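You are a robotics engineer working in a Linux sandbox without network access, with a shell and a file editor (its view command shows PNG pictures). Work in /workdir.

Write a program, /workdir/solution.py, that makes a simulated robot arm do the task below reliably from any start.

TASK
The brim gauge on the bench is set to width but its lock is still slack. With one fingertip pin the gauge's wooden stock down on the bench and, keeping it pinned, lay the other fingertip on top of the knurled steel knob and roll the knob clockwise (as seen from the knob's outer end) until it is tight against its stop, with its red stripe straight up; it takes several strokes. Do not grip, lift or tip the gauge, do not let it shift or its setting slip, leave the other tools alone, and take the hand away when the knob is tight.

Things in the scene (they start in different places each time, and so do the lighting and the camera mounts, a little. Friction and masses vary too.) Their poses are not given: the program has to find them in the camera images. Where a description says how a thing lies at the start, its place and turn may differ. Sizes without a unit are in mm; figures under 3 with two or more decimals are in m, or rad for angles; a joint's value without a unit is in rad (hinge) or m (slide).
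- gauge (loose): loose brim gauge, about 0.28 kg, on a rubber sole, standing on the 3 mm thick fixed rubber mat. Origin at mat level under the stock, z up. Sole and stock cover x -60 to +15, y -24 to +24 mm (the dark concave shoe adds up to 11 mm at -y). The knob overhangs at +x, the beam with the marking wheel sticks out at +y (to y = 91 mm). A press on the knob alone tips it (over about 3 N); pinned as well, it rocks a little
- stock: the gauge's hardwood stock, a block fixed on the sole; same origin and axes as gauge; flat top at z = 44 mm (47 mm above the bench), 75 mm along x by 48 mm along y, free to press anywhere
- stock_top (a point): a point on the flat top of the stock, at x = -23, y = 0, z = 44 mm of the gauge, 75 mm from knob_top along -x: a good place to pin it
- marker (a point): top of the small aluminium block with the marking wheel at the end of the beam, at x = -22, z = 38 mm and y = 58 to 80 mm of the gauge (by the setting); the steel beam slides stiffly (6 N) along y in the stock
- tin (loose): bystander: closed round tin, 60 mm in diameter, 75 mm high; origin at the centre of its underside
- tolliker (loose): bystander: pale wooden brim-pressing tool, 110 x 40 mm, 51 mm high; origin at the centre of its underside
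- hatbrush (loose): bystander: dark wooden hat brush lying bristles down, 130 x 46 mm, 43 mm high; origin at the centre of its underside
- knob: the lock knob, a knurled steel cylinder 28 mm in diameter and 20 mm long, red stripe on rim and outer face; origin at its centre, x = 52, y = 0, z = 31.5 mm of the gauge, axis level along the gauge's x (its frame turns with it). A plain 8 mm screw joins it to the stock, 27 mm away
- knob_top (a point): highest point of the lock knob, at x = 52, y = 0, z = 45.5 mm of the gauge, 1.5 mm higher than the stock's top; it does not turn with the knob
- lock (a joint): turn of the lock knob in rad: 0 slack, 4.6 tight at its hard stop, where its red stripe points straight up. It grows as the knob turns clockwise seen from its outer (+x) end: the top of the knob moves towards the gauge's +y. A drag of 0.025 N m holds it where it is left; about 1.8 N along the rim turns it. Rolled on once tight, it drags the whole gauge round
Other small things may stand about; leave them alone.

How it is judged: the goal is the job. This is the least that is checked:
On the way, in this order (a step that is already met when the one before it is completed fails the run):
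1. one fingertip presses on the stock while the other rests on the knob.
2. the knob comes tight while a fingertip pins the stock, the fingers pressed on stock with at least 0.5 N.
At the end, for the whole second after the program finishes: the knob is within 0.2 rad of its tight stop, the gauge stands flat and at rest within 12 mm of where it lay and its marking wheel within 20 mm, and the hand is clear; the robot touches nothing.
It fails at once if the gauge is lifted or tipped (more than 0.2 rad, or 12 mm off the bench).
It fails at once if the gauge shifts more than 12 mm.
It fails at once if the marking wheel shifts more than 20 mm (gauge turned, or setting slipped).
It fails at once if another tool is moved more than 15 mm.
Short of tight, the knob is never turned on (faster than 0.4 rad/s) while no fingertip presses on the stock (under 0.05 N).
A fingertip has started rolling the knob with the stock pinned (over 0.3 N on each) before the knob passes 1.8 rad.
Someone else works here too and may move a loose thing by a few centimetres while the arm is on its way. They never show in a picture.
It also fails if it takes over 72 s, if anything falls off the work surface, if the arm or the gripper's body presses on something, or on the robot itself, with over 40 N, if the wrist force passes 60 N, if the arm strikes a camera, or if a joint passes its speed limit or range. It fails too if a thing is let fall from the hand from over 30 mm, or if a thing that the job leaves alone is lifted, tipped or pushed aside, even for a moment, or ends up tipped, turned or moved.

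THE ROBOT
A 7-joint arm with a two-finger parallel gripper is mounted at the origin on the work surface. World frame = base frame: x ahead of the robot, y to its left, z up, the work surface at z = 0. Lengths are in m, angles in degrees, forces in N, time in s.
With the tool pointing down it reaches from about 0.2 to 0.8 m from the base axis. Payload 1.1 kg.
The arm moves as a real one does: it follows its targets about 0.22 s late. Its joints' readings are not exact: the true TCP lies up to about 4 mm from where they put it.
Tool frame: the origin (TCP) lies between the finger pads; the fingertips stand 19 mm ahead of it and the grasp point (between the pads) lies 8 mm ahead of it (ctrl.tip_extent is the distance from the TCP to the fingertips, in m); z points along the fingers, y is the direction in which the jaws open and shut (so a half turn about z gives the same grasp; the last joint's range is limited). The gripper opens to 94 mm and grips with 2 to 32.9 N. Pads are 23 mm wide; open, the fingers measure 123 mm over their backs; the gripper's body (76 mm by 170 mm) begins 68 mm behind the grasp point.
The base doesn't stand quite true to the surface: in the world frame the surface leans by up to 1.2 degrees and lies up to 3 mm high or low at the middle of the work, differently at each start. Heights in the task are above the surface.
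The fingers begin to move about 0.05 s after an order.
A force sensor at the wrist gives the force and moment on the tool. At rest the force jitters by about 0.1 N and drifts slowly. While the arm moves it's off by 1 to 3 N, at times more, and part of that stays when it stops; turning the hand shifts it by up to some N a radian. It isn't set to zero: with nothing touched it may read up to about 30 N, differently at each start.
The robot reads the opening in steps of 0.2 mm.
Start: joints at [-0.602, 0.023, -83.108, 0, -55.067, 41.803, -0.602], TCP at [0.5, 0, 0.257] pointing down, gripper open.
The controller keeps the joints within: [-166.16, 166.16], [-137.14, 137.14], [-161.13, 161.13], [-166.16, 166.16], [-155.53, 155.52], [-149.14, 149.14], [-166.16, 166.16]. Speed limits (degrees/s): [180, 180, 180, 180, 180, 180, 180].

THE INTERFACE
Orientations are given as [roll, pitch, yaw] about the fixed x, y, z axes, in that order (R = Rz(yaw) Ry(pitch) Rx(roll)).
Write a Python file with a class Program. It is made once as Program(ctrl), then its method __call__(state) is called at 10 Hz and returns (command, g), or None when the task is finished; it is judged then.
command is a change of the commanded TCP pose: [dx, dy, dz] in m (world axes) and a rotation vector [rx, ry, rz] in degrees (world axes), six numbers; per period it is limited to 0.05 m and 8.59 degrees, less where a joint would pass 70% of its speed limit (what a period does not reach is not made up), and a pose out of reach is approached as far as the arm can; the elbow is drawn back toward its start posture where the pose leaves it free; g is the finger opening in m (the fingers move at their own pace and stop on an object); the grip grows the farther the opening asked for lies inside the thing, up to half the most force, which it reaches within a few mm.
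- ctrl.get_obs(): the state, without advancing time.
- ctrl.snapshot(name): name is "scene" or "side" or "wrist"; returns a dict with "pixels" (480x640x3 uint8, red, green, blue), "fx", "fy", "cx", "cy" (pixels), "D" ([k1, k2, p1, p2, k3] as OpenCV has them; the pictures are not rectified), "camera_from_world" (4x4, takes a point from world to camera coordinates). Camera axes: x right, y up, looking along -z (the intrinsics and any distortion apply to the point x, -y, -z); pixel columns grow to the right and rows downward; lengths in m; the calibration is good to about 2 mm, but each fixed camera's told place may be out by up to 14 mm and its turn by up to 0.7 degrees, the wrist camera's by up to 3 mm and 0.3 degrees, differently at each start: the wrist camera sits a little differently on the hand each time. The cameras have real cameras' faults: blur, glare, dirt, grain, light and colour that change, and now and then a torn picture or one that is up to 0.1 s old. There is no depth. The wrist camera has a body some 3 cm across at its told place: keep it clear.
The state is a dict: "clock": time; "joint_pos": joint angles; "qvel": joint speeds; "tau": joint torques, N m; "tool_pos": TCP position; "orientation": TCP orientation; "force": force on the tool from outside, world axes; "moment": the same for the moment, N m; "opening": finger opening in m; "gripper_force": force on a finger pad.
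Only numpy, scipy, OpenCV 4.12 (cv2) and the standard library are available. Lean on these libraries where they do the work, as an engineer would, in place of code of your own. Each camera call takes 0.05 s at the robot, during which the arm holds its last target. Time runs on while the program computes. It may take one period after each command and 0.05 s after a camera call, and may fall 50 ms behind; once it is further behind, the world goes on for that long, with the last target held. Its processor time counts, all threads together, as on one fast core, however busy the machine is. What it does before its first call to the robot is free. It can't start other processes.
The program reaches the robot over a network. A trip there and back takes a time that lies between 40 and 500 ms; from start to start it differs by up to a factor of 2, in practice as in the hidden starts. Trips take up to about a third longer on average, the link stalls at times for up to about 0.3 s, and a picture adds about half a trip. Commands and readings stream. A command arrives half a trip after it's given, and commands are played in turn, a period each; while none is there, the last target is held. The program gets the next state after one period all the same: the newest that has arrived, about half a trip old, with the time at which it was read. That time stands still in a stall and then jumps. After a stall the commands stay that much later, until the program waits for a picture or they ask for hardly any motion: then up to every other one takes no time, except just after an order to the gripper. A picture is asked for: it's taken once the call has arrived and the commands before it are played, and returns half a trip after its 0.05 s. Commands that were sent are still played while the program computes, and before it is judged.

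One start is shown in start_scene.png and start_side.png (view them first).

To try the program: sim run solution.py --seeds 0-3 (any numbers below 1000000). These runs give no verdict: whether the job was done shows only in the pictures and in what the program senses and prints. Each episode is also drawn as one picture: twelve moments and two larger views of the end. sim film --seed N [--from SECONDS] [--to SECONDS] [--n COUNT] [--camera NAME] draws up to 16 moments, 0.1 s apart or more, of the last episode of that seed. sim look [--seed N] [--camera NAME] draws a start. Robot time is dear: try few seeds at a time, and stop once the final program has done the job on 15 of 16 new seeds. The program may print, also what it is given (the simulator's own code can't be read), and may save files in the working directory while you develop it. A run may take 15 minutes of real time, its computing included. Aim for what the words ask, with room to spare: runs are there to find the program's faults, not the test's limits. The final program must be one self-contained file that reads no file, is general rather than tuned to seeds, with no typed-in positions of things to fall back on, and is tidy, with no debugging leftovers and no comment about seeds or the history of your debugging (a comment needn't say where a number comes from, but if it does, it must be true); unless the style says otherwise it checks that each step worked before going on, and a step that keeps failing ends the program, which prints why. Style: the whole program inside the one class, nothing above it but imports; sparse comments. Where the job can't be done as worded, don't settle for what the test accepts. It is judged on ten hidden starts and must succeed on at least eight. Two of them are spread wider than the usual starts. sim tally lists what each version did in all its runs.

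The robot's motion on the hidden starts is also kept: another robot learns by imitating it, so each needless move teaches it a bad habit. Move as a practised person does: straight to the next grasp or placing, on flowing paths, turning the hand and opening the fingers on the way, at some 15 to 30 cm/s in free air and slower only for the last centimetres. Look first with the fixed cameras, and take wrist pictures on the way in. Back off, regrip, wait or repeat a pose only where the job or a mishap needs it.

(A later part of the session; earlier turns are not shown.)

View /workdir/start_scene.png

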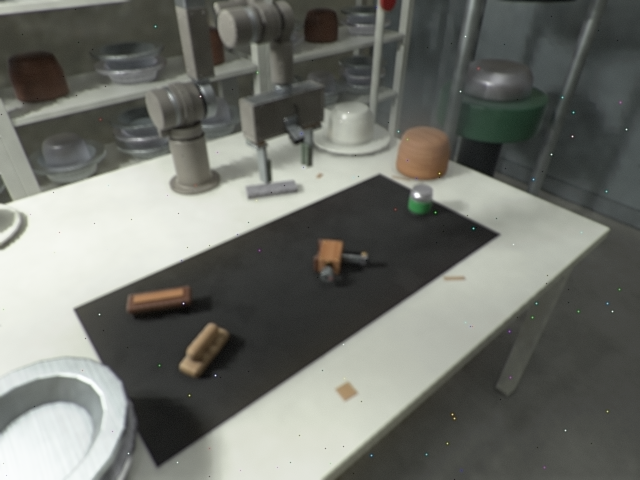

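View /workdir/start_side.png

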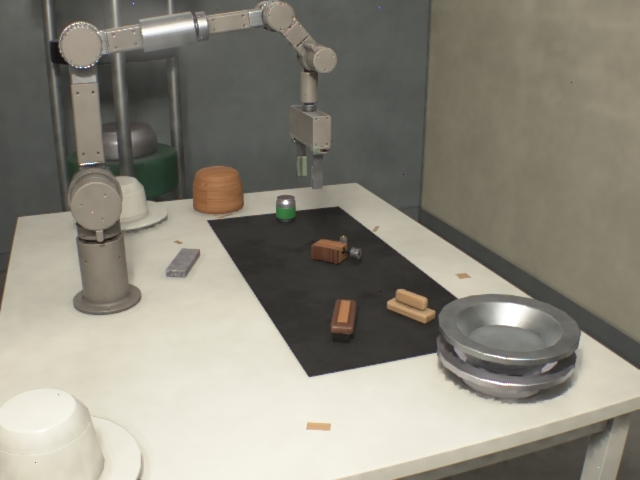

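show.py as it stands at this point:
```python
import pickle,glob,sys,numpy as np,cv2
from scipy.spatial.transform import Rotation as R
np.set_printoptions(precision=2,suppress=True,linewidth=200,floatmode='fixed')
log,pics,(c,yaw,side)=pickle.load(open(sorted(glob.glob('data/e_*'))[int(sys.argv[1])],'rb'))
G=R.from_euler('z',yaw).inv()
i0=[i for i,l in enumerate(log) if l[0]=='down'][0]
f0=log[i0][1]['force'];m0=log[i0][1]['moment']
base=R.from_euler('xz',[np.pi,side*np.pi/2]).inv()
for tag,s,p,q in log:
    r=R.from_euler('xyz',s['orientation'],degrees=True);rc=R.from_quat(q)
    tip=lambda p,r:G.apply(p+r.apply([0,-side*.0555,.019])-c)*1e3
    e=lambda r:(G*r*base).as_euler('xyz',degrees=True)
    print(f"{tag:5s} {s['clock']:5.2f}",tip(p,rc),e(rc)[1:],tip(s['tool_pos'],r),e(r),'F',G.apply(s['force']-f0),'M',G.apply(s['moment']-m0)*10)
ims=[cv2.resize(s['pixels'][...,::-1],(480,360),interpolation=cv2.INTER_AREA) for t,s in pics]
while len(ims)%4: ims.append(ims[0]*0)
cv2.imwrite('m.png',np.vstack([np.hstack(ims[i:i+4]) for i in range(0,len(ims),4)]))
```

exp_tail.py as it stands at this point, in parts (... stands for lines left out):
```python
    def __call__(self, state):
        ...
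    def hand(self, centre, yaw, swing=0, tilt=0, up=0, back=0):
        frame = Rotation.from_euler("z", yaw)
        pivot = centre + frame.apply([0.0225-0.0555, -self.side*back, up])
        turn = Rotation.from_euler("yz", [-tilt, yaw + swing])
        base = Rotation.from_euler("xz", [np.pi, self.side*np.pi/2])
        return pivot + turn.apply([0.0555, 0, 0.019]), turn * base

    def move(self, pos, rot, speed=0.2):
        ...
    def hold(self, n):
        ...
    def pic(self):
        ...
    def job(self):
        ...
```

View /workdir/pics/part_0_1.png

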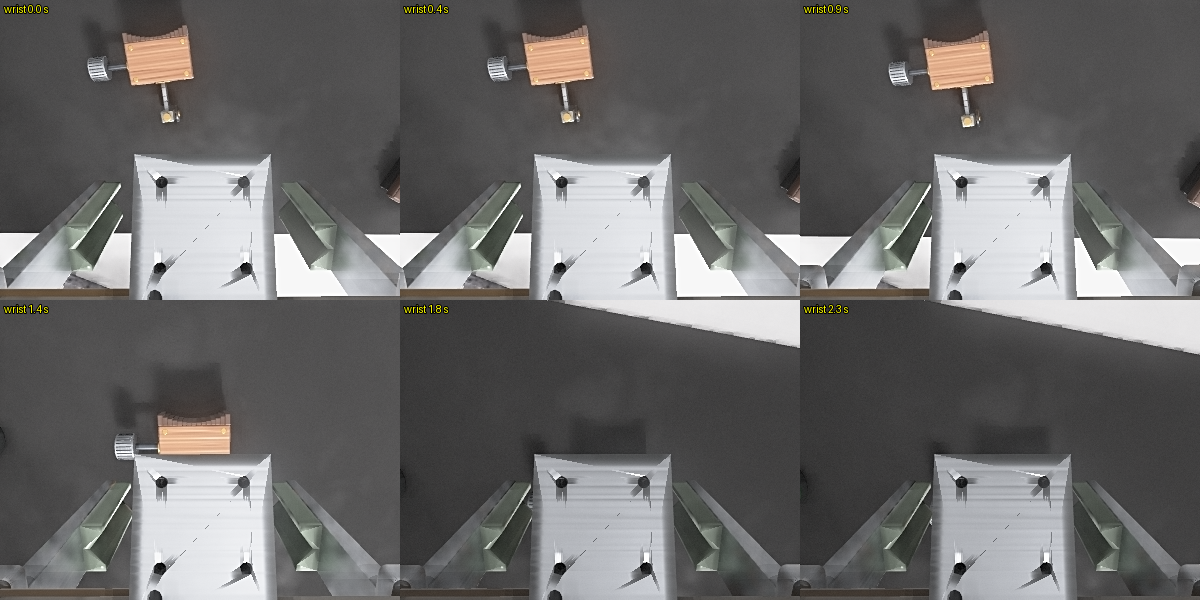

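```bash
cd /workdir; sed -i 's/-self.side\*back/self.side*back/' exp_tail.py; cat base.py exp_tail.py > exp.py; sim run exp.py --seeds 1; python3 show.py -1 | head -200
```

View /workdir/m.png

```text
seed 1: ran (29.65 s, 0.41 s of it while the program computed)
  peaks (forces smoothed over 0.04 s; joint_speed as a share of its limit): {'wrist_N': 37.6, 'joint_speed': 0.12}
  printed:
    [0.58747429 0.05104113 0.04827573] 1.6907649884531468 0.8651272654533386 1
seed 1 drawn, picture: /workdir/pics/film_14_1.png
1 run
fly    0.00 [-95.20 100.04 189.40] [-0.01 -6.87] [-95.20 100.04 189.40] [ 0.11 -0.01 -6.87] F [-0.12  0.16  0.22] M [-0.11 -0.36  0.00]
fly    0.72 [-91.84  96.93 182.65] [-0.01 -6.20] [-95.20 100.04 189.40] [ 0.11 -0.01 -6.87] F [-0.15  0.17  0.03] M [ 0.00 -0.35 -0.02]
fly    0.82 [-82.62  88.42 164.23] [-0.01 -4.37] [-95.20 100.04 189.40] [ 0.10 -0.01 -6.87] F [-0.17  0.18  0.20] M [-0.08 -0.42 -0.02]
fly    0.92 [-69.93  76.80 139.06] [-0.01 -1.87] [-94.60  96.95 188.86] [-0.30  0.00 -6.59] F [-0.38  1.15  0.28] M [ 0.43 -0.03 -0.07]
fly    1.02 [-57.13  65.17 113.89] [-0.00  0.63] [-88.50  87.71 178.20] [-0.80  0.02 -5.24] F [-0.59  0.70  1.27] M [ 0.05 -0.14 -0.01]
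fly    1.12 [-47.70  56.66  95.47] [-0.00  2.46] [-79.05  80.25 158.09] [-0.51  0.01 -3.42] F [-0.52  1.16  0.16] M [ 0.05 -0.25 -0.03]
fly    1.23 [-44.23  53.55  88.72] [0.00 3.13] [-66.10  70.59 131.18] [-0.14  0.00 -0.99] F [0.45 0.59 0.15] M [-0.09 -0.44 -0.02]
fly    1.46 [-44.23  53.55  88.72] [0.00 3.13] [-47.58  56.88  95.53] [ 0.11 -0.02  2.43] F [ 1.15 -1.01 -0.73] M [-0.11 -0.62 -0.02]
fly    1.56 [-44.23  53.55  88.72] [0.00 3.13] [-45.39  54.51  92.22] [-0.03 -0.00  2.86] F [ 0.46 -0.27  0.17] M [-0.12 -0.48 -0.02]
hover  1.66 [-44.23  53.55  88.72] [0.00 3.13] [-44.70  53.35  91.28] [-0.15  0.01  3.02] F [ 0.56 -0.43  0.04] M [-0.08 -0.40 -0.08]
hover  2.02 [-43.91  51.93  86.29] [-0.12  2.88] [-44.39  53.02  89.87] [-0.14  0.01  3.11] F [ 0.25 -0.32  0.32] M [-0.02 -0.48 -0.06]
hover  2.12 [-42.99  47.29  79.28] [-0.47  2.16] [-44.38  52.85  89.40] [-0.13  0.01  3.12] F [ 0.48 -0.30  0.48] M [-0.07 -0.42 -0.09]
hover  2.23 [-41.55  40.18  68.53] [-1.00  1.06] [-44.41  51.94  86.50] [-0.05 -0.00  3.02] F [ 0.43 -1.19  0.36] M [ 0.07 -0.37 -0.12]
hover  2.33 [-39.76  31.45  55.36] [-1.66 -0.29] [-43.33  50.53  79.90] [ 0.16 -0.19  2.59] F [ 0.11 -0.46  0.82] M [ 0.03 -0.19 -0.03]
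hover  2.43 [-37.81  22.15  41.34] [-2.35 -1.73] [-39.69  44.96  69.84] [ 0.25 -0.75  1.78] F [-0.68  0.54  0.29] M [ 0.16 -0.33 -0.07]
hover  2.52 [-35.94  13.41  28.17] [-3.01 -3.08] [-36.85  36.81  60.63] [ 0.08 -1.28  0.86] F [1.15 0.03 1.41] M [-0.12 -0.34 -0.00]
hover  2.62 [-34.39   6.28  17.44] [-3.54 -4.19] [-34.89  28.34  48.21] [ 0.07 -1.89 -0.39] F [ 0.50 -0.42  1.16] M [-0.09 -0.22  0.04]
hover  2.73 [-33.36   1.62  10.43] [-3.89 -4.91] [-32.89  19.62  34.09] [ 0.13 -2.56 -1.78] F [-0.50  0.04  0.86] M [-0.14 -0.08  0.01]
hover  2.83 [-33.00  -0.00   8.00] [-4.01 -5.16] [-31.40  13.07  23.43] [ 0.19 -3.07 -2.83] F [-0.25 -0.03  0.39] M [-0.17 -0.20 -0.00]
hover  2.93 [-33.00  -0.00   8.00] [-4.01 -5.16] [-30.83   6.94  14.56] [ 0.19 -3.53 -3.87] F [-0.05  0.25  0.36] M [-0.24 -0.06 -0.02]
hover  3.03 [-33.00  -0.00   8.00] [-4.01 -5.16] [-31.52   3.10  10.78] [ 0.08 -3.78 -4.51] F [-0.33 -0.39 -0.14] M [-0.13  0.05 -0.08]
hover  3.12 [-33.00  -0.00   8.00] [-4.01 -5.16] [-32.22   1.17   9.75] [-0.02 -3.89 -4.84] F [-0.39  0.03  0.27] M [-0.12  0.04  0.04]
hover  3.34 [-33.00  -0.00   8.00] [-4.01 -5.16] [-33.00  -0.34   9.45] [-0.14 -3.99 -5.11] F [-0.10  0.20 -0.08] M [-0.05  0.08 -0.03]
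hover  3.44 [-33.00  -0.00   8.00] [-4.01 -5.16] [-33.09  -0.43   9.26] [-0.13 -4.00 -5.14] F [-0.17  0.12  0.19] M [-0.02  0.04  0.02]
down   3.55 [-33.00  -0.00   8.00] [-4.01 -5.16] [-33.12  -0.46   9.08] [-0.13 -4.00 -5.15] F [0.00 0.00 0.00] M [0.00 0.00 0.00]
down   3.64 [-33.00  -0.00   7.70] [-4.01 -5.16] [-33.12  -0.51   8.98] [-0.13 -4.00 -5.16] F [-0.08 -0.10 -0.08] M [-0.03  0.04  0.01]
down   3.75 [-33.00  -0.00   7.40] [-4.01 -5.16] [-33.12  -0.58   8.88] [-0.13 -4.00 -5.16] F [-0.10 -0.16 -0.01] M [-0.10 -0.01  0.02]
down   3.84 [-33.00  -0.00   7.10] [-4.01 -5.16] [-33.12  -0.61   8.72] [-0.13 -4.00 -5.16] F [-0.08  0.09 -0.01] M [-0.05  0.05 -0.06]
down   3.94 [-33.00  -0.00   6.80] [-4.01 -5.16] [-33.12  -0.67   8.52] [-0.14 -4.01 -5.16] F [-0.11  0.15 -0.20] M [-0.08  0.06 -0.02]
down   4.05 [-33.00  -0.00   6.50] [-4.01 -5.16] [-33.12  -0.75   8.29] [-0.14 -4.01 -5.16] F [ 0.05  0.15 -0.00] M [-0.01  0.06  0.02]
down   4.14 [-33.00  -0.00   6.20] [-4.01 -5.16] [-33.12  -0.81   8.11] [-0.15 -4.01 -5.16] F [0.04 0.03 0.07] M [-0.08 -0.00 -0.03]
down   4.25 [-33.00  -0.00   5.90] [-4.01 -5.16] [-33.12  -0.89   7.90] [-0.16 -4.01 -5.16] F [-0.23  0.12 -0.09] M [-0.00  0.09  0.02]
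down   4.34 [-33.00  -0.00   5.60] [-4.01 -5.16] [-33.13  -0.96   7.71] [-0.17 -4.01 -5.17] F [-0.16  0.07  0.02] M [-0.03  0.02 -0.03]
down   4.45 [-33.00  -0.00   5.30] [-4.01 -5.16] [-33.13  -1.03   7.49] [-0.17 -4.01 -5.17] F [-0.14  0.25  0.04] M [0.03 0.03 0.03]
down   4.54 [-33.00  -0.00   5.00] [-4.01 -5.16] [-33.13  -1.10   7.31] [-0.18 -4.01 -5.17] F [-0.14  0.15 -0.00] M [-0.02  0.03  0.01]
down   4.65 [-33.00  -0.00   4.70] [-4.01 -5.16] [-33.13  -1.18   7.10] [-0.19 -4.01 -5.17] F [-0.36  0.09  0.11] M [-0.04  0.03  0.05]
down   4.74 [-33.00  -0.00   4.40] [-4.01 -5.16] [-33.13  -1.24   6.92] [-0.19 -4.01 -5.17] F [-0.22 -0.02  0.01] M [-0.05  0.03 -0.01]
down   4.84 [-33.00  -0.00   4.10] [-4.01 -5.16] [-33.14  -1.30   6.72] [-0.20 -4.01 -5.17] F [-0.14  0.08  0.02] M [-0.04  0.09  0.01]
down   4.95 [-33.00  -0.00   3.80] [-4.01 -5.16] [-33.14  -1.37   6.50] [-0.21 -4.01 -5.17] F [-0.29  0.20  0.09] M [-0.00  0.08 -0.01]
down   5.05 [-33.00  -0.00   3.50] [-4.01 -5.16] [-33.17  -1.83   6.37] [-0.27 -4.01 -5.18] F [-0.16  0.25  0.12] M [-0.06  0.12 -0.03]
down   5.15 [-33.00  -0.00   3.20] [-4.01 -5.16] [-33.18  -1.91   6.18] [-0.28 -4.01 -5.18] F [-0.17  0.12  0.28] M [-0.04  0.03 -0.08]
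down   5.24 [-33.00  -0.00   2.90] [-4.01 -5.16] [-33.18  -1.97   5.99] [-0.28 -4.01 -5.18] F [0.04 0.05 0.23] M [-0.13  0.04 -0.02]
down   5.34 [-33.00  -0.00   2.60] [-4.01 -5.16] [-33.14  -1.18   5.01] [-0.19 -4.01 -5.19] F [-0.30  0.28  0.06] M [ 0.02  0.05 -0.03]
down   5.44 [-33.00  -0.00   2.30] [-4.01 -5.16] [-33.12  -0.63   4.20] [-0.12 -4.00 -5.19] F [-0.25 -0.04  0.12] M [0.02 0.07 0.07]
down   5.55 [-33.00  -0.00   2.00] [-4.01 -5.16] [-33.11  -0.40   3.70] [-0.10 -4.00 -5.20] F [-0.25  0.16  0.19] M [ 0.21 -0.03 -0.02]
down   5.64 [-33.00  -0.00   1.70] [-4.01 -5.16] [-33.14  -0.68   3.43] [-0.14 -4.00 -5.17] F [-0.17 -0.06 -0.01] M [-0.05  0.04  0.03]
down   5.74 [-33.00  -0.00   1.40] [-4.01 -5.16] [-33.14  -0.58   3.10] [-0.13 -4.00 -5.17] F [-0.06  0.20  0.08] M [0.04 0.03 0.01]
down   5.85 [-33.00  -0.00   1.10] [-4.01 -5.16] [-33.13  -0.49   2.74] [-0.11 -4.00 -5.16] F [-0.19  0.11  0.10] M [-0.06  0.05  0.05]
down   5.94 [-33.00  -0.00   0.80] [-4.01 -5.16] [-33.13  -0.42   2.45] [-0.10 -4.00 -5.16] F [-0.15  0.22  0.12] M [ 0.01  0.03 -0.02]
down   6.05 [-33.00  -0.00   0.50] [-4.01 -5.16] [-33.13  -0.35   2.11] [-0.09 -4.00 -5.16] F [-0.24  0.05  0.22] M [ 0.02  0.04 -0.03]
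down   6.14 [-33.00  -0.00   0.20] [-4.01 -5.16] [-33.13  -0.28   1.82] [-0.08 -4.00 -5.16] F [-0.12  0.11  0.15] M [ 0.00  0.05 -0.02]
down   6.24 [-33.00  -0.00  -0.10] [-4.01 -5.16] [-33.16  -0.57   1.55] [-0.12 -4.00 -5.16] F [-0.10  0.12  0.20] M [-0.10  0.02  0.03]
down   6.34 [-33.00  -0.00  -0.40] [-4.01 -5.16] [-33.16  -0.55   1.27] [-0.12 -4.00 -5.16] F [-0.04  0.36  0.03] M [-0.06  0.05  0.09]
down   6.45 [-33.00  -0.00  -0.70] [-4.01 -5.16] [-33.16  -0.47   0.92] [-0.11 -4.00 -5.16] F [-0.22  0.10  0.00] M [ 0.00  0.03 -0.02]
down   6.55 [-33.00  -0.00  -1.00] [-4.01 -5.16] [-33.15  -0.40   0.61] [-0.10 -4.00 -5.16] F [-0.05  0.05  0.19] M [-0.05  0.03 -0.00]
down   6.65 [-33.00  -0.00  -1.30] [-4.01 -5.16] [-33.15  -0.33   0.30] [-0.09 -3.99 -5.16] F [-0.22  0.08  0.09] M [-0.03  0.04  0.05]
down   6.74 [-33.00  -0.00  -1.60] [-4.01 -5.16] [-33.16  -0.32   0.03] [-0.09 -3.99 -5.16] F [-0.32  0.23  0.69] M [ 0.33  0.27 -0.08]
down   6.84 [-33.00  -0.00  -1.90] [-4.01 -5.16] [-33.17  -0.34  -0.05] [-0.09 -3.99 -5.16] F [-0.11  0.86  1.85] M [ 1.54  0.57 -0.28]
down   6.95 [-33.00  -0.00  -2.20] [-4.01 -5.16] [-33.17  -0.35  -0.10] [-0.09 -3.99 -5.16] F [0.04 1.30 3.34] M [ 2.72  1.09 -0.47]
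down   7.04 [-33.00  -0.00  -2.50] [-4.01 -5.16] [-33.17  -0.35  -0.13] [-0.09 -3.99 -5.17] F [0.03 1.61 4.85] M [ 3.67  1.67 -0.64]
hold   7.14 [-33.00  -0.00  -2.80] [-4.01 -5.16] [-33.17  -0.37  -0.17] [-0.09 -3.99 -5.17] F [-0.02  2.45  6.78] M [ 5.51  2.32 -0.99]
hold   7.25 [-33.00  -0.00  -2.80] [-4.01 -5.16] [-33.18  -0.36  -0.19] [-0.08 -3.99 -5.17] F [0.01 2.69 7.79] M [ 5.83  2.65 -1.06]
hold   7.34 [-33.00  -0.00  -2.80] [-4.01 -5.16] [-33.18  -0.38  -0.21] [-0.09 -3.99 -5.17] F [0.15 3.28 8.72] M [ 7.15  3.01 -1.29]
hold   7.45 [-33.00  -0.00  -2.80] [-4.01 -5.16] [-33.18  -0.38  -0.21] [-0.09 -3.99 -5.17] F [-0.02  3.22  8.91] M [ 7.31  3.12 -1.29]
hold   7.55 [-33.00  -0.00  -2.80] [-4.01 -5.16] [-33.18  -0.38  -0.21] [-0.09 -3.99 -5.17] F [0.02 3.30 9.01] M [ 7.26  3.12 -1.27]
hold   7.64 [-33.00  -0.00  -2.80] [-4.01 -5.16] [-33.18  -0.38  -0.22] [-0.09 -3.99 -5.17] F [-0.03  3.37  9.09] M [ 7.27  3.19 -1.32]
hold   7.74 [-33.00  -0.00  -2.80] [-4.01 -5.16] [-33.18  -0.38  -0.21] [-0.09 -3.99 -5.17] F [0.03 3.29 9.20] M [ 7.33  3.16 -1.32]
hold   7.85 [-33.00  -0.00  -2.80] [-4.01 -5.16] [-33.18  -0.38  -0.21] [-0.09 -3.99 -5.17] F [0.08 3.37 9.20] M [ 7.36  3.19 -1.30]
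tilt   7.95 [-33.00  -0.00  -2.80] [-4.01 -5.16] [-33.19  -0.37  -0.22] [-0.09 -3.99 -5.17] F [0.01 3.33 9.16] M [ 7.30  3.19 -1.30]
tilt   8.18 [-33.00  -0.00  -2.80] [-3.84 -5.16] [-33.18  -0.38  -0.21] [-0.09 -3.99 -5.17] F [0.13 3.36 9.32] M [ 7.36  3.18 -1.32]
tilt   8.27 [-33.00  -0.00  -2.80] [-3.67 -5.16] [-33.18  -0.38  -0.22] [-0.09 -3.99 -5.17] F [0.01 3.39 9.37] M [ 7.40  3.35 -1.34]
tilt   8.37 [-33.00  -0.00  -2.80] [-3.50 -5.16] [-33.18  -0.38  -0.24] [-0.08 -3.99 -5.18] F [ 0.02  3.55 10.25] M [ 7.70  3.57 -1.34]
tilt   8.47 [-33.00  -0.00  -2.80] [-3.32 -5.16] [-33.19  -0.37  -0.24] [-0.09 -3.99 -5.28] F [-0.17  3.49 10.72] M [ 7.93  4.15 -1.33]
tilt   8.57 [-33.00  -0.00  -2.80] [-3.15 -5.16] [-33.20  -0.36  -0.25] [-0.11 -3.99 -5.42] F [-0.37  3.29 11.50] M [ 7.42  4.80 -1.17]
hold   8.68 [-33.00  -0.00  -2.80] [-2.98 -5.16] [-33.34  -0.36  -0.27] [-0.12 -3.96 -5.57] F [ 2.44  3.49 11.94] M [ 7.66 -0.36 -1.42]
hold   8.77 [-33.00  -0.00  -2.80] [-2.98 -5.16] [-33.66  -0.35  -0.28] [-0.13 -3.91 -5.70] F [ 3.90  2.96 12.59] M [ 7.13 -3.17 -1.46]
hold   8.88 [-33.00  -0.00  -2.80] [-2.98 -5.16] [-34.10  -0.35  -0.24] [-0.14 -3.79 -5.77] F [ 4.17  3.05 12.80] M [ 6.88 -3.71 -1.42]
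hold   8.97 [-33.00  -0.00  -2.80] [-2.98 -5.16] [-33.93  -0.34  -0.26] [-0.14 -3.72 -5.76] F [ 4.24  3.00 12.86] M [ 6.89 -3.63 -1.45]
hold   9.07 [-33.00  -0.00  -2.80] [-2.98 -5.16] [-33.92  -0.34  -0.25] [-0.14 -3.68 -5.75] F [ 4.23  3.05 12.81] M [ 6.80 -3.56 -1.47]
hold   9.18 [-33.00  -0.00  -2.80] [-2.98 -5.16] [-33.93  -0.34  -0.25] [-0.14 -3.66 -5.75] F [ 4.22  2.84 12.84] M [ 6.74 -3.55 -1.46]
hold   9.28 [-33.00  -0.00  -2.80] [-2.98 -5.16] [-33.93  -0.33  -0.25] [-0.14 -3.66 -5.75] F [ 4.32  2.92 12.84] M [ 6.70 -3.63 -1.42]
hold   9.38 [-33.00  -0.00  -2.80] [-2.98 -5.16] [-33.93  -0.33  -0.25] [-0.14 -3.65 -5.75] F [ 4.06  2.96 12.92] M [ 6.65 -3.51 -1.38]
roll   9.47 [-33.00  -0.00  -2.80] [-2.98 -5.16] [-33.93  -0.34  -0.25] [-0.14 -3.65 -5.75] F [ 4.32  2.81 12.92] M [ 6.76 -3.54 -1.44]
roll   9.69 [-33.00   0.00  -2.80] [-2.98 -4.47] [-33.93  -0.34  -0.25] [-0.14 -3.65 -5.75] F [ 4.33  2.78 12.90] M [ 6.66 -3.56 -1.45]
roll   9.80 [-33.00  -0.00  -2.80] [-2.98 -3.78] [-33.93  -0.33  -0.25] [-0.14 -3.65 -5.75] F [ 4.27  2.95 12.97] M [ 6.67 -3.56 -1.40]
roll   9.90 [-33.00  -0.00  -2.80] [-2.98 -3.09] [-33.95  -0.47  -0.26] [-0.13 -3.65 -5.45] F [ 4.28  5.04 14.44] M [11.00 -3.14 -2.29]
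roll  10.00 [-33.00  -0.00  -2.80] [-2.98 -2.41] [-33.99  -0.68  -0.27] [-0.12 -3.65 -4.99] F [ 4.47  7.92 17.17] M [17.40 -2.02 -3.67]
roll  10.09 [-33.00  -0.00  -2.80] [-2.98 -1.72] [-34.01  -0.76  -0.37] [-0.10 -3.64 -4.49] F [ 4.77  9.90 24.72] M [22.27  0.27 -4.87]
roll  10.19 [-33.00  -0.00  -2.80] [-2.98 -1.03] [-34.02  -0.82  -0.42] [-0.07 -3.64 -3.87] F [ 5.40 11.01 29.25] M [24.45  1.38 -5.52]
roll  10.30 [-33.00  -0.00  -2.80] [-2.98 -0.34] [-34.04  -0.98  -0.48] [-0.03 -3.64 -3.15] F [ 5.04 10.63 32.25] M [24.57  2.30 -5.68]
roll  10.39 [-33.00  -0.00  -2.80] [-2.98  0.34] [-34.27  -1.12  -0.45] [-0.05 -3.60 -2.50] F [ 5.36 10.77 30.61] M [23.86  1.65 -5.60]
roll  10.49 [-33.00  -0.00  -2.80] [-2.98  1.03] [-34.26  -1.35  -0.45] [-0.08 -3.60 -1.79] F [ 5.23  9.82 29.76] M [22.14  1.57 -5.19]
roll  10.59 [-33.00  -0.00  -2.80] [-2.98  1.72] [-34.28  -1.59  -0.46] [-0.12 -3.60 -1.08] F [ 5.24  9.16 29.13] M [20.80  1.61 -4.88]
roll  10.69 [-33.00  -0.00  -2.80] [-2.98  2.41] [-34.26  -1.77  -0.47] [-0.14 -3.60 -0.37] F [ 4.68  8.54 28.49] M [18.89  1.79 -4.54]
roll  10.80 [-33.00  -0.00  -2.80] [-2.98  3.09] [-34.25  -1.97  -0.46] [-0.17 -3.60  0.38] F [ 5.19  8.87 28.50] M [19.01  2.14 -4.64]
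roll  10.89 [-33.00   0.00  -2.80] [-2.98  3.78] [-34.21  -2.13  -0.47] [-0.19 -3.60  1.04] F [ 4.96  7.59 27.57] M [16.97  2.11 -4.17]
roll  10.99 [-33.00  -0.00  -2.80] [-2.98  4.47] [-34.17  -2.30  -0.47] [-0.22 -3.60  1.75] F [ 4.28  6.91 27.29] M [15.70  2.52 -3.88]
hold  11.09 [-33.00  -0.00  -2.80] [-2.98  5.16] [-34.18  -2.47  -0.48] [-0.25 -3.59  2.45] F [ 4.38  7.20 27.32] M [15.44  2.45 -3.91]
hold  11.20 [-33.00  -0.00  -2.80] [-2.98  5.16] [-34.32  -2.63  -0.47] [-0.28 -3.55  3.22] F [ 4.67  6.49 26.97] M [14.47  2.24 -3.69]
hold  11.30 [-33.00  -0.00  -2.80] [-2.98  5.16] [-34.27  -2.75  -0.47] [-0.30 -3.55  3.77] F [ 4.66  6.62 26.63] M [14.29  2.53 -3.64]
lift  11.40 [-33.00  -0.00  -2.80] [-2.98  5.16] [-34.25  -2.79  -0.48] [-0.31 -3.55  4.07] F [ 4.34  6.21 26.48] M [14.14  2.65 -3.57]
lift  11.62 [-33.00  -0.00  -2.80] [-3.44  5.16] [-34.23  -2.85  -0.48] [-0.32 -3.55  4.27] F [ 4.32  6.58 26.63] M [14.30  2.90 -3.63]
lift  11.72 [-33.00   0.00  -2.80] [-3.90  5.16] [-34.23  -2.88  -0.48] [-0.32 -3.55  4.35] F [ 3.96  6.88 27.13] M [15.20  3.22 -3.87]
lift  11.82 [-33.00  -0.00  -2.80] [-4.35  5.16] [-34.20  -2.93  -0.49] [-0.31 -3.55  4.60] F [ 4.12  6.58 27.57] M [14.47  3.74 -3.68]
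lift  11.93 [-33.00  -0.00  -2.80] [-4.81  5.16] [-33.84  -3.00  -0.52] [-0.31 -3.64  4.88] F [ 0.83  7.26 30.79] M [15.74 11.29 -4.02]
hold  12.03 [-33.00  -0.00  -2.80] [-5.27  5.16] [-33.87  -3.02  -0.59] [-0.35 -3.97  4.93] F [ 0.53  7.50 36.15] M [16.57 13.33 -4.27]
hold  12.12 [-33.00  -0.00  -2.80] [-5.27  5.16] [-33.84  -3.00  -0.60] [-0.39 -4.40  4.95] F [ 0.44  6.87 35.54] M [15.22 13.22 -3.90]
hold  12.22 [-33.00  -0.00  -2.80] [-5.27  5.16] [-33.85  -3.00  -0.61] [-0.43 -4.78  4.94] F [ 0.80  6.94 35.53] M [14.82 12.15 -3.75]
back  12.32 [-33.00  -0.00  -2.80] [-5.27  5.16] [-33.84  -2.99  -0.61] [-0.45 -4.97  4.93] F [ 0.64  6.86 34.70] M [14.65 11.73 -3.63]
back  12.43 [-33.00  -0.00  -2.80] [-5.27  4.13] [-33.84  -2.99  -0.61] [-0.45 -5.07  4.93] F [ 0.58  6.86 34.51] M [14.68 11.63 -3.55]
back  12.52 [-33.00  -0.00  -2.80] [-5.27  3.09] [-33.83  -2.99  -0.61] [-0.46 -5.11  4.90] F [ 0.61  6.93 33.78] M [14.66 11.62 -3.47]
back  12.62 [-33.00  -0.00  -2.80] [-5.27  2.06] [-33.77  -2.89  -0.55] [-0.47 -5.13  4.43] F [ 0.16  3.32 28.35] M [ 7.74 10.33 -1.75]
back  12.72 [-33.00  -0.00  -2.80] [-5.27  1.03] [-33.75  -2.78  -0.47] [-0.50 -5.14  3.71] F [-0.69  0.31 22.79] M [ 1.38  9.20 -0.09]
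back  12.82 [-33.00  -0.00  -2.80] [-5.27  0.00] [-33.78  -2.73  -0.43] [-0.55 -5.14  2.88] F [-0.71 -0.85 19.17] M [-0.15  8.64  0.32]
back  12.93 [-33.00  -0.00  -2.80] [-5.27 -1.03] [-33.89  -2.67  -0.36] [-0.60 -5.14  1.83] F [-1.12 -1.99 15.63] M [-1.99  7.77  0.67]
back  13.02 [-33.00  -0.00  -2.80] [-5.27 -2.06] [-33.98  -2.64  -0.37] [-0.61 -5.14  0.90] F [-1.54 -1.14 16.36] M [-1.56  8.31  0.83]
back  13.12 [-33.00  -0.00  -2.80] [-5.27 -3.09] [-34.08  -2.58  -0.38] [-0.60 -5.14 -0.21] F [-0.93 -1.39 16.77] M [-1.20  8.65  0.84]
back  13.22 [-33.00  -0.00  -2.80] [-5.27 -4.13] [-34.16  -2.52  -0.37] [-0.59 -5.15 -1.24] F [-1.72 -1.40 16.61] M [-0.95  9.03  0.80]
hold  13.32 [-33.00  -0.00  -2.80] [-5.27 -5.16] [-34.21  -2.47  -0.37] [-0.59 -5.15 -2.19] F [-1.47 -1.26 16.51] M [-0.64  9.51  0.81]
hold  13.42 [-33.00  -0.00  -2.80] [-5.27 -5.16] [-34.27  -2.42  -0.37] [-0.58 -5.16 -3.22] F [-2.60 -0.52 16.49] M [-0.24 10.41  0.79]
hold  13.52 [-33.00  -0.00  -2.80] [-5.27 -5.16] [-34.30  -2.37  -0.38] [-0.57 -5.16 -4.07] F [-2.63 -0.51 16.86] M [ 0.10 11.04  0.71]
lower 13.62 [-33.00  -0.00  -2.80] [-5.27 -5.16] [-34.30  -2.35  -0.37] [-0.57 -5.17 -4.54] F [-3.14 -0.34 16.75] M [ 0.23 11.75  0.83]
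lower 13.84 [-33.00  -0.00  -2.80] [-4.81 -5.16] [-34.31  -2.33  -0.38] [-0.57 -5.17 -4.87] F [-3.06 -0.48 16.50] M [ 0.20 11.56  0.72]
lower 13.94 [-33.00  -0.00  -2.80] [-4.35 -5.16] [-34.31  -2.33  -0.37] [-0.57 -5.17 -4.99] F [-3.15 -0.37 16.80] M [ 0.33 12.18  0.81]
lower 14.04 [-33.00  -0.00  -2.80] [-3.90 -5.16] [-34.34  -2.31  -0.38] [-0.57 -5.17 -5.24] F [-2.63 -0.43 17.48] M [ 0.32 10.69  0.74]
lower 14.14 [-33.00  -0.00  -2.80] [-3.44 -5.16] [-34.70  -2.22  -0.41] [-0.57 -5.08 -5.56] F [ 2.38 -0.67 17.75] M [-0.33  1.11  0.40]
hold  14.24 [-33.00  -0.00  -2.80] [-2.98 -5.16] [-34.86  -2.19  -0.40] [-0.57 -4.74 -5.65] F [ 3.16 -0.75 18.10] M [-0.34  0.12  0.51]
hold  14.34 [-33.00  -0.00  -2.80] [-2.98 -5.16] [-34.88  -2.18  -0.39] [-0.56 -4.31 -5.66] F [ 3.31 -0.56 18.20] M [-0.26  0.14  0.45]
hold  14.44 [-33.00  -0.00  -2.80] [-2.98 -5.16] [-34.86  -2.18  -0.37] [-0.56 -3.93 -5.64] F [ 3.34 -0.52 17.78] M [-0.04  0.60  0.38]
roll  14.54 [-33.00  -0.00  -2.80] [-2.98 -5.16] [-34.84  -2.18  -0.37] [-0.56 -3.73 -5.63] F [ 3.26 -0.68 18.16] M [-0.02  0.79  0.38]
roll  14.64 [-33.00   0.00  -2.80] [-2.98 -4.47] [-34.84  -2.18  -0.36] [-0.56 -3.64 -5.63] F [ 3.27 -0.65 18.22] M [-0.03  0.73  0.36]
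roll  14.73 [-33.00  -0.00  -2.80] [-2.98 -3.78] [-34.84  -2.19  -0.35] [-0.56 -3.60 -5.61] F [ 3.31 -0.53 17.88] M [0.18 0.62 0.31]
roll  14.84 [-33.00  -0.00  -2.80] [-2.98 -3.09] [-34.82  -2.29  -0.37] [-0.55 -3.59 -5.33] F [ 3.50  1.38 19.27] M [ 4.31  0.72 -0.57]
roll  14.93 [-33.00  -0.00  -2.80] [-2.98 -2.41] [-34.84  -2.44  -0.39] [-0.54 -3.58 -4.92] F [ 3.66  4.76 21.05] M [10.70  1.12 -2.00]
roll  15.03 [-33.00  -0.00  -2.80] [-2.98 -1.72] [-34.88  -2.52  -0.42] [-0.51 -3.57 -4.35] F [ 3.40  5.79 23.35] M [13.28  1.71 -2.66]
roll  15.14 [-33.00  -0.00  -2.80] [-2.98 -1.03] [-34.88  -2.61  -0.45] [-0.47 -3.56 -3.67] F [ 3.68  6.72 25.92] M [15.23  2.43 -3.24]
roll  15.24 [-33.00  -0.00  -2.80] [-2.98 -0.34] [-34.88  -2.68  -0.48] [-0.42 -3.56 -3.04] F [ 4.07  7.21 27.35] M [16.45  2.95 -3.67]
roll  15.33 [-33.00  -0.00  -2.80] [-2.98  0.34] [-34.87  -2.75  -0.50] [-0.38 -3.55 -2.46] F [ 4.02  7.96 29.26] M [17.86  3.65 -4.20]
roll  15.43 [-33.00  -0.00  -2.80] [-2.98  1.03] [-34.87  -2.84  -0.50] [-0.34 -3.55 -1.80] F [ 3.79  8.63 29.37] M [18.78  3.83 -4.48]
roll  15.53 [-33.00  -0.00  -2.80] [-2.98  1.72] [-34.85  -2.98  -0.49] [-0.34 -3.55 -1.10] F [ 4.15  8.16 27.89] M [17.97  3.46 -4.30]
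roll  15.64 [-33.00  -0.00  -2.80] [-2.98  2.41] [-34.83  -3.16  -0.49] [-0.37 -3.54 -0.34] F [ 3.87  7.91 27.24] M [17.02  3.44 -4.07]
roll  15.73 [-33.00  -0.00  -2.80] [-2.98  3.09] [-34.80  -3.26  -0.48] [-0.39 -3.54  0.24] F [ 4.23  6.92 26.56] M [15.47  3.30 -3.78]
roll  15.83 [-33.00   0.00  -2.80] [-2.98  3.78] [-34.78  -3.36  -0.48] [-0.40 -3.54  0.83] F [ 3.78  6.66 26.61] M [14.99  3.48 -3.75]
roll  15.94 [-33.00  -0.00  -2.80] [-2.98  4.47] [-34.74  -3.49  -0.48] [-0.42 -3.53  1.53] F [ 3.56  6.00 26.42] M [14.06  3.69 -3.60]
hold  16.04 [-33.00  -0.00  -2.80] [-2.98  5.16] [-34.70  -3.61  -0.48] [-0.43 -3.53  2.21] F [ 3.44  5.77 25.62] M [12.87  3.81 -3.27]
hold  16.14 [-33.00  -0.00  -2.80] [-2.98  5.16] [-34.65  -3.72  -0.47] [-0.45 -3.53  2.90] F [ 3.30  5.75 25.50] M [12.36  4.19 -3.24]
hold  16.24 [-33.00  -0.00  -2.80] [-2.98  5.16] [-34.79  -3.84  -0.47] [-0.46 -3.49  3.57] F [ 4.33  4.83 25.08] M [10.97  2.93 -2.87]
lift  16.34 [-33.00  -0.00  -2.80] [-2.98  5.16] [-34.75  -3.88  -0.47] [-0.47 -3.49  3.99] F [ 3.90  4.78 24.97] M [10.74  3.10 -2.86]
lift  16.61 [-33.00   0.00  -2.80] [-3.44  5.16] [-34.72  -3.94  -0.47] [-0.48 -3.49  4.31] F [ 3.75  4.92 25.10] M [11.10  3.35 -2.99]
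lift  16.71 [-33.00  -0.00  -2.80] [-3.90  5.16] [-34.72  -3.96  -0.48] [-0.48 -3.49  4.40] F [ 3.72  5.00 25.21] M [11.23  3.55 -3.05]
lift  16.81 [-33.00  -0.00  -2.80] [-4.35  5.16] [-34.69  -4.01  -0.49] [-0.47 -3.49  4.64] F [ 3.69  5.04 26.10] M [11.22  4.18 -2.95]
lift  16.91 [-33.00  -0.00  -2.80] [-4.81  5.16] [-34.36  -4.07  -0.51] [-0.46 -3.57  4.91] F [ 0.00  5.54 28.74] M [12.41 12.21 -3.29]
hold  17.02 [-33.00  -0.00  -2.80] [-5.27  5.16] [-34.39  -4.11  -0.58] [-0.50 -3.90  4.97] F [-0.08  6.04 34.63] M [13.26 14.36 -3.58]
hold  17.12 [-33.00  -0.00  -2.80] [-5.27  5.16] [-34.36  -4.08  -0.60] [-0.55 -4.33  5.00] F [-0.35  5.39 34.07] M [11.87 14.27 -3.28]
hold  17.21 [-33.00  -0.00  -2.80] [-5.27  5.16] [-34.37  -4.09  -0.61] [-0.59 -4.68  4.98] F [ 0.14  5.37 33.60] M [11.52 13.35 -3.14]
back  17.31 [-33.00  -0.00  -2.80] [-5.27  5.16] [-34.36  -4.08  -0.61] [-0.61 -4.90  4.98] F [-0.16  5.06 32.79] M [11.33 12.87 -3.03]
back  17.41 [-33.00  -0.00  -2.80] [-5.27  4.13] [-34.36  -4.08  -0.61] [-0.61 -5.00  4.98] F [-0.21  5.21 32.51] M [11.27 12.75 -2.93]
back  17.51 [-33.00  -0.00  -2.80] [-5.27  3.09] [-34.34  -4.08  -0.60] [-0.62 -5.04  4.95] F [-0.30  5.08 31.63] M [11.23 12.67 -2.85]
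back  17.61 [-33.00  -0.00  -2.80] [-5.27  2.06] [-34.31  -3.98  -0.54] [-0.63 -5.06  4.52] F [-0.55  2.29 27.05] M [ 5.10 11.64 -1.31]
back  17.71 [-33.00  -0.00  -2.80] [-5.27  1.03] [-34.30  -3.88  -0.46] [-0.66 -5.07  3.82] F [-0.87 -1.71 20.97] M [-1.48 10.63  0.28]
back  17.81 [-33.00  -0.00  -2.80] [-5.27  0.00] [-34.34  -3.81  -0.40] [-0.71 -5.08  2.92] F [-1.56 -2.36 17.50] M [-3.49  9.72  0.93]
back  17.92 [-33.00  -0.00  -2.80] [-5.27 -1.03] [-34.44  -3.73  -0.34] [-0.76 -5.08  1.87] F [-1.85 -3.49 13.61] M [-5.13  9.02  1.26]
back  18.01 [-33.00  -0.00  -2.80] [-5.27 -2.06] [-34.54  -3.69  -0.35] [-0.77 -5.08  0.94] F [-2.05 -2.90 14.46] M [-4.88  9.54  1.37]
back  18.11 [-33.00  -0.00  -2.80] [-5.27 -3.09] [-34.63  -3.65  -0.35] [-0.76 -5.09 -0.08] F [-2.25 -3.22 14.74] M [-4.62 10.05  1.39]
back  18.22 [-33.00  -0.00  -2.80] [-5.27 -4.13] [-34.70  -3.56  -0.35] [-0.75 -5.09 -1.20] F [-2.61 -2.88 15.30] M [-4.26 10.27  1.43]
hold  18.31 [-33.00  -0.00  -2.80] [-5.27 -5.16] [-34.75  -3.48  -0.35] [-0.74 -5.10 -2.15] F [-2.61 -2.68 14.77] M [-3.86 10.57  1.36]
hold  18.42 [-33.00  -0.00  -2.80] [-5.27 -5.16] [-34.80  -3.40  -0.35] [-0.73 -5.11 -3.27] F [-3.33 -2.24 15.22] M [-3.43 11.42  1.30]
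hold  18.52 [-33.00  -0.00  -2.80] [-5.27 -5.16] [-34.82  -3.33  -0.35] [-0.72 -5.12 -4.09] F [-3.26 -1.86 15.66] M [-2.91 11.89  1.30]
lower 18.61 [-33.00  -0.00  -2.80] [-5.27 -5.16] [-34.84  -3.31  -0.35] [-0.72 -5.12 -4.50] F [-3.54 -2.01 15.32] M [-2.82 12.53  1.28]
lower 18.83 [-33.00  -0.00  -2.80] [-4.81 -5.16] [-34.84  -3.28  -0.35] [-0.72 -5.12 -4.83] F [-3.70 -1.77 15.34] M [-2.77 12.65  1.36]
lower 18.93 [-33.00  -0.00  -2.80] [-4.35 -5.16] [-34.84  -3.27  -0.35] [-0.72 -5.13 -4.94] F [-4.09 -1.90 15.69] M [-2.71 12.89  1.39]
lower 19.04 [-33.00  -0.00  -2.80] [-3.90 -5.16] [-34.86  -3.25  -0.36] [-0.72 -5.13 -5.21] F [-3.58 -1.66 15.90] M [-2.50 12.04  1.29]
lower 19.13 [-33.00  -0.00  -2.80] [-3.44 -5.16] [-35.18  -3.12  -0.39] [-0.71 -5.06 -5.51] F [ 1.15 -2.09 16.25] M [-3.22  2.29  0.95]
hold  19.23 [-33.00  -0.00  -2.80] [-2.98 -5.16] [-35.31  -3.08  -0.38] [-0.71 -4.74 -5.62] F [ 2.06 -2.41 16.40] M [-3.12  1.16  0.97]
hold  19.33 [-33.00  -0.00  -2.80] [-2.98 -5.16] [-35.33  -3.07  -0.37] [-0.70 -4.31 -5.63] F [ 2.32 -2.09 16.72] M [-3.02  1.06  0.98]
hold  19.44 [-33.00  -0.00  -2.80] [-2.98 -5.16] [-35.30  -3.08  -0.35] [-0.70 -3.90 -5.60] F [ 2.36 -2.25 16.70] M [-2.95  1.54  1.02]
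roll  19.53 [-33.00  -0.00  -2.80] [-2.98 -5.16] [-35.30  -3.08  -0.35] [-0.70 -3.70 -5.60] F [ 2.11 -2.19 16.81] M [-2.89  1.85  1.02]
roll  19.64 [-33.00   0.00  -2.80] [-2.98 -4.47] [-35.30  -3.08  -0.34] [-0.70 -3.60 -5.60] F [ 2.09 -1.96 16.93] M [-2.83  1.75  1.02]
roll  19.74 [-33.00  -0.00  -2.80] [-2.98 -3.78] [-35.29  -3.09  -0.34] [-0.70 -3.57 -5.57] F [ 2.22 -1.86 16.59] M [-2.75  1.62  0.91]
roll  19.84 [-33.00  -0.00  -2.80] [-2.98 -3.09] [-35.26  -3.19  -0.35] [-0.69 -3.56 -5.29] F [ 2.39  0.02 17.67] M [1.32 1.64 0.03]
roll  19.93 [-33.00  -0.00  -2.80] [-2.98 -2.41] [-35.25  -3.33  -0.38] [-0.68 -3.55 -4.88] F [ 2.77  3.39 19.58] M [ 7.98  1.93 -1.42]
roll  20.03 [-33.00  -0.00  -2.80] [-2.98 -1.72] [-35.26  -3.41  -0.41] [-0.64 -3.54 -4.31] F [ 3.12  4.72 21.81] M [10.45  2.45 -2.01]
roll  20.14 [-33.00  -0.00  -2.80] [-2.98 -1.03] [-35.25  -3.49  -0.45] [-0.60 -3.53 -3.63] F [ 3.36  5.47 24.40] M [12.35  3.20 -2.65]
roll  20.23 [-33.00  -0.00  -2.80] [-2.98 -0.34] [-35.25  -3.56  -0.47] [-0.56 -3.52 -3.03] F [ 3.89  5.76 25.90] M [13.51  3.60 -2.97]
roll  20.33 [-33.00  -0.00  -2.80] [-2.98  0.34] [-35.24  -3.64  -0.50] [-0.51 -3.52 -2.37] F [ 3.49  6.67 27.87] M [15.05  4.18 -3.38]
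roll  20.43 [-33.00  -0.00  -2.80] [-2.98  1.03] [-35.22  -3.72  -0.50] [-0.47 -3.52 -1.71] F [ 3.88  6.89 26.79] M [15.95  3.97 -3.90]
roll  20.54 [-33.00  -0.00  -2.80] [-2.98  1.72] [-35.19  -3.85  -0.48] [-0.48 -3.51 -0.95] F [ 3.82  6.77 26.93] M [15.55  3.59 -3.72]
roll  20.64 [-33.00  -0.00  -2.80] [-2.98  2.41] [-35.17  -3.94  -0.48] [-0.49 -3.51 -0.25] F [ 3.81  6.47 26.20] M [14.23  3.38 -3.49]
roll  20.73 [-33.00  -0.00  -2.80] [-2.98  3.09] [-35.14  -4.05  -0.48] [-0.50 -3.50  0.40] F [ 3.52  5.84 25.96] M [13.11  3.40 -3.23]
roll  20.83 [-33.00  -0.00  -2.80] [-2.98  3.78] [-35.10  -4.17  -0.48] [-0.52 -3.50  1.10] F [ 3.32  5.50 25.68] M [12.35  3.44 -3.13]
roll  20.93 [-33.00  -0.00  -2.80] [-2.98  4.47] [-35.06  -4.25  -0.47] [-0.53 -3.49  1.80] F [ 3.33  5.08 25.12] M [11.48  3.64 -3.00]
hold  21.03 [-33.00  -0.00  -2.80] [-2.98  5.16] [-35.01  -4.36  -0.47] [-0.55 -3.49  2.49] F [ 3.52  4.58 24.81] M [10.76  3.64 -2.76]
hold  21.13 [-33.00  -0.00  -2.80] [-2.98  5.16] [-34.96  -4.44  -0.47] [-0.56 -3.49  3.17] F [ 3.54  4.45 24.50] M [10.10  3.92 -2.64]
hold  21.24 [-33.00  -0.00  -2.80] [-2.98  5.16] [-34.90  -4.52  -0.47] [-0.57 -3.48  3.80] F [ 3.01  3.94 24.13] M [ 9.22  4.10 -2.55]
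lift  21.34 [-33.00  -0.00  -2.80] [-2.98  5.16] [-34.87  -4.55  -0.47] [-0.58 -3.48  4.11] F [ 3.23  3.92 24.18] M [ 9.13  4.25 -2.51]
lift  21.57 [-33.00   0.00  -2.80] [-3.44  5.16] [-34.85  -4.60  -0.47] [-0.58 -3.48  4.33] F [ 3.04  4.15 24.40] M [ 9.26  4.61 -2.57]
lift  21.68 [-33.00  -0.00  -2.80] [-3.90  5.16] [-34.84  -4.62  -0.47] [-0.58 -3.48  4.43] F [ 3.01  4.13 24.71] M [ 9.60  4.83 -2.62]
lift  21.77 [-33.00  -0.00  -2.80] [-4.35  5.16] [-34.82  -4.65  -0.49] [-0.57 -3.48  4.67] F [ 2.66  4.11 25.55] M [ 9.71  5.60 -2.63]
lift  21.88 [-33.00  -0.00  -2.80] [-4.81  5.16] [-34.61  -4.72  -0.50] [-0.56 -3.55  4.94] F [-0.17  4.80 28.31] M [10.77 12.11 -2.89]
hold  21.98 [-33.00  -0.00  -2.80] [-5.27  5.16] [-34.60  -4.76  -0.57] [-0.60 -3.87  5.01] F [-0.63  5.10 33.05] M [10.77 14.69 -3.09]
Exception ignored on flushing sys.stdout:
BrokenPipeError: [Errno 32] Broken pipe
```

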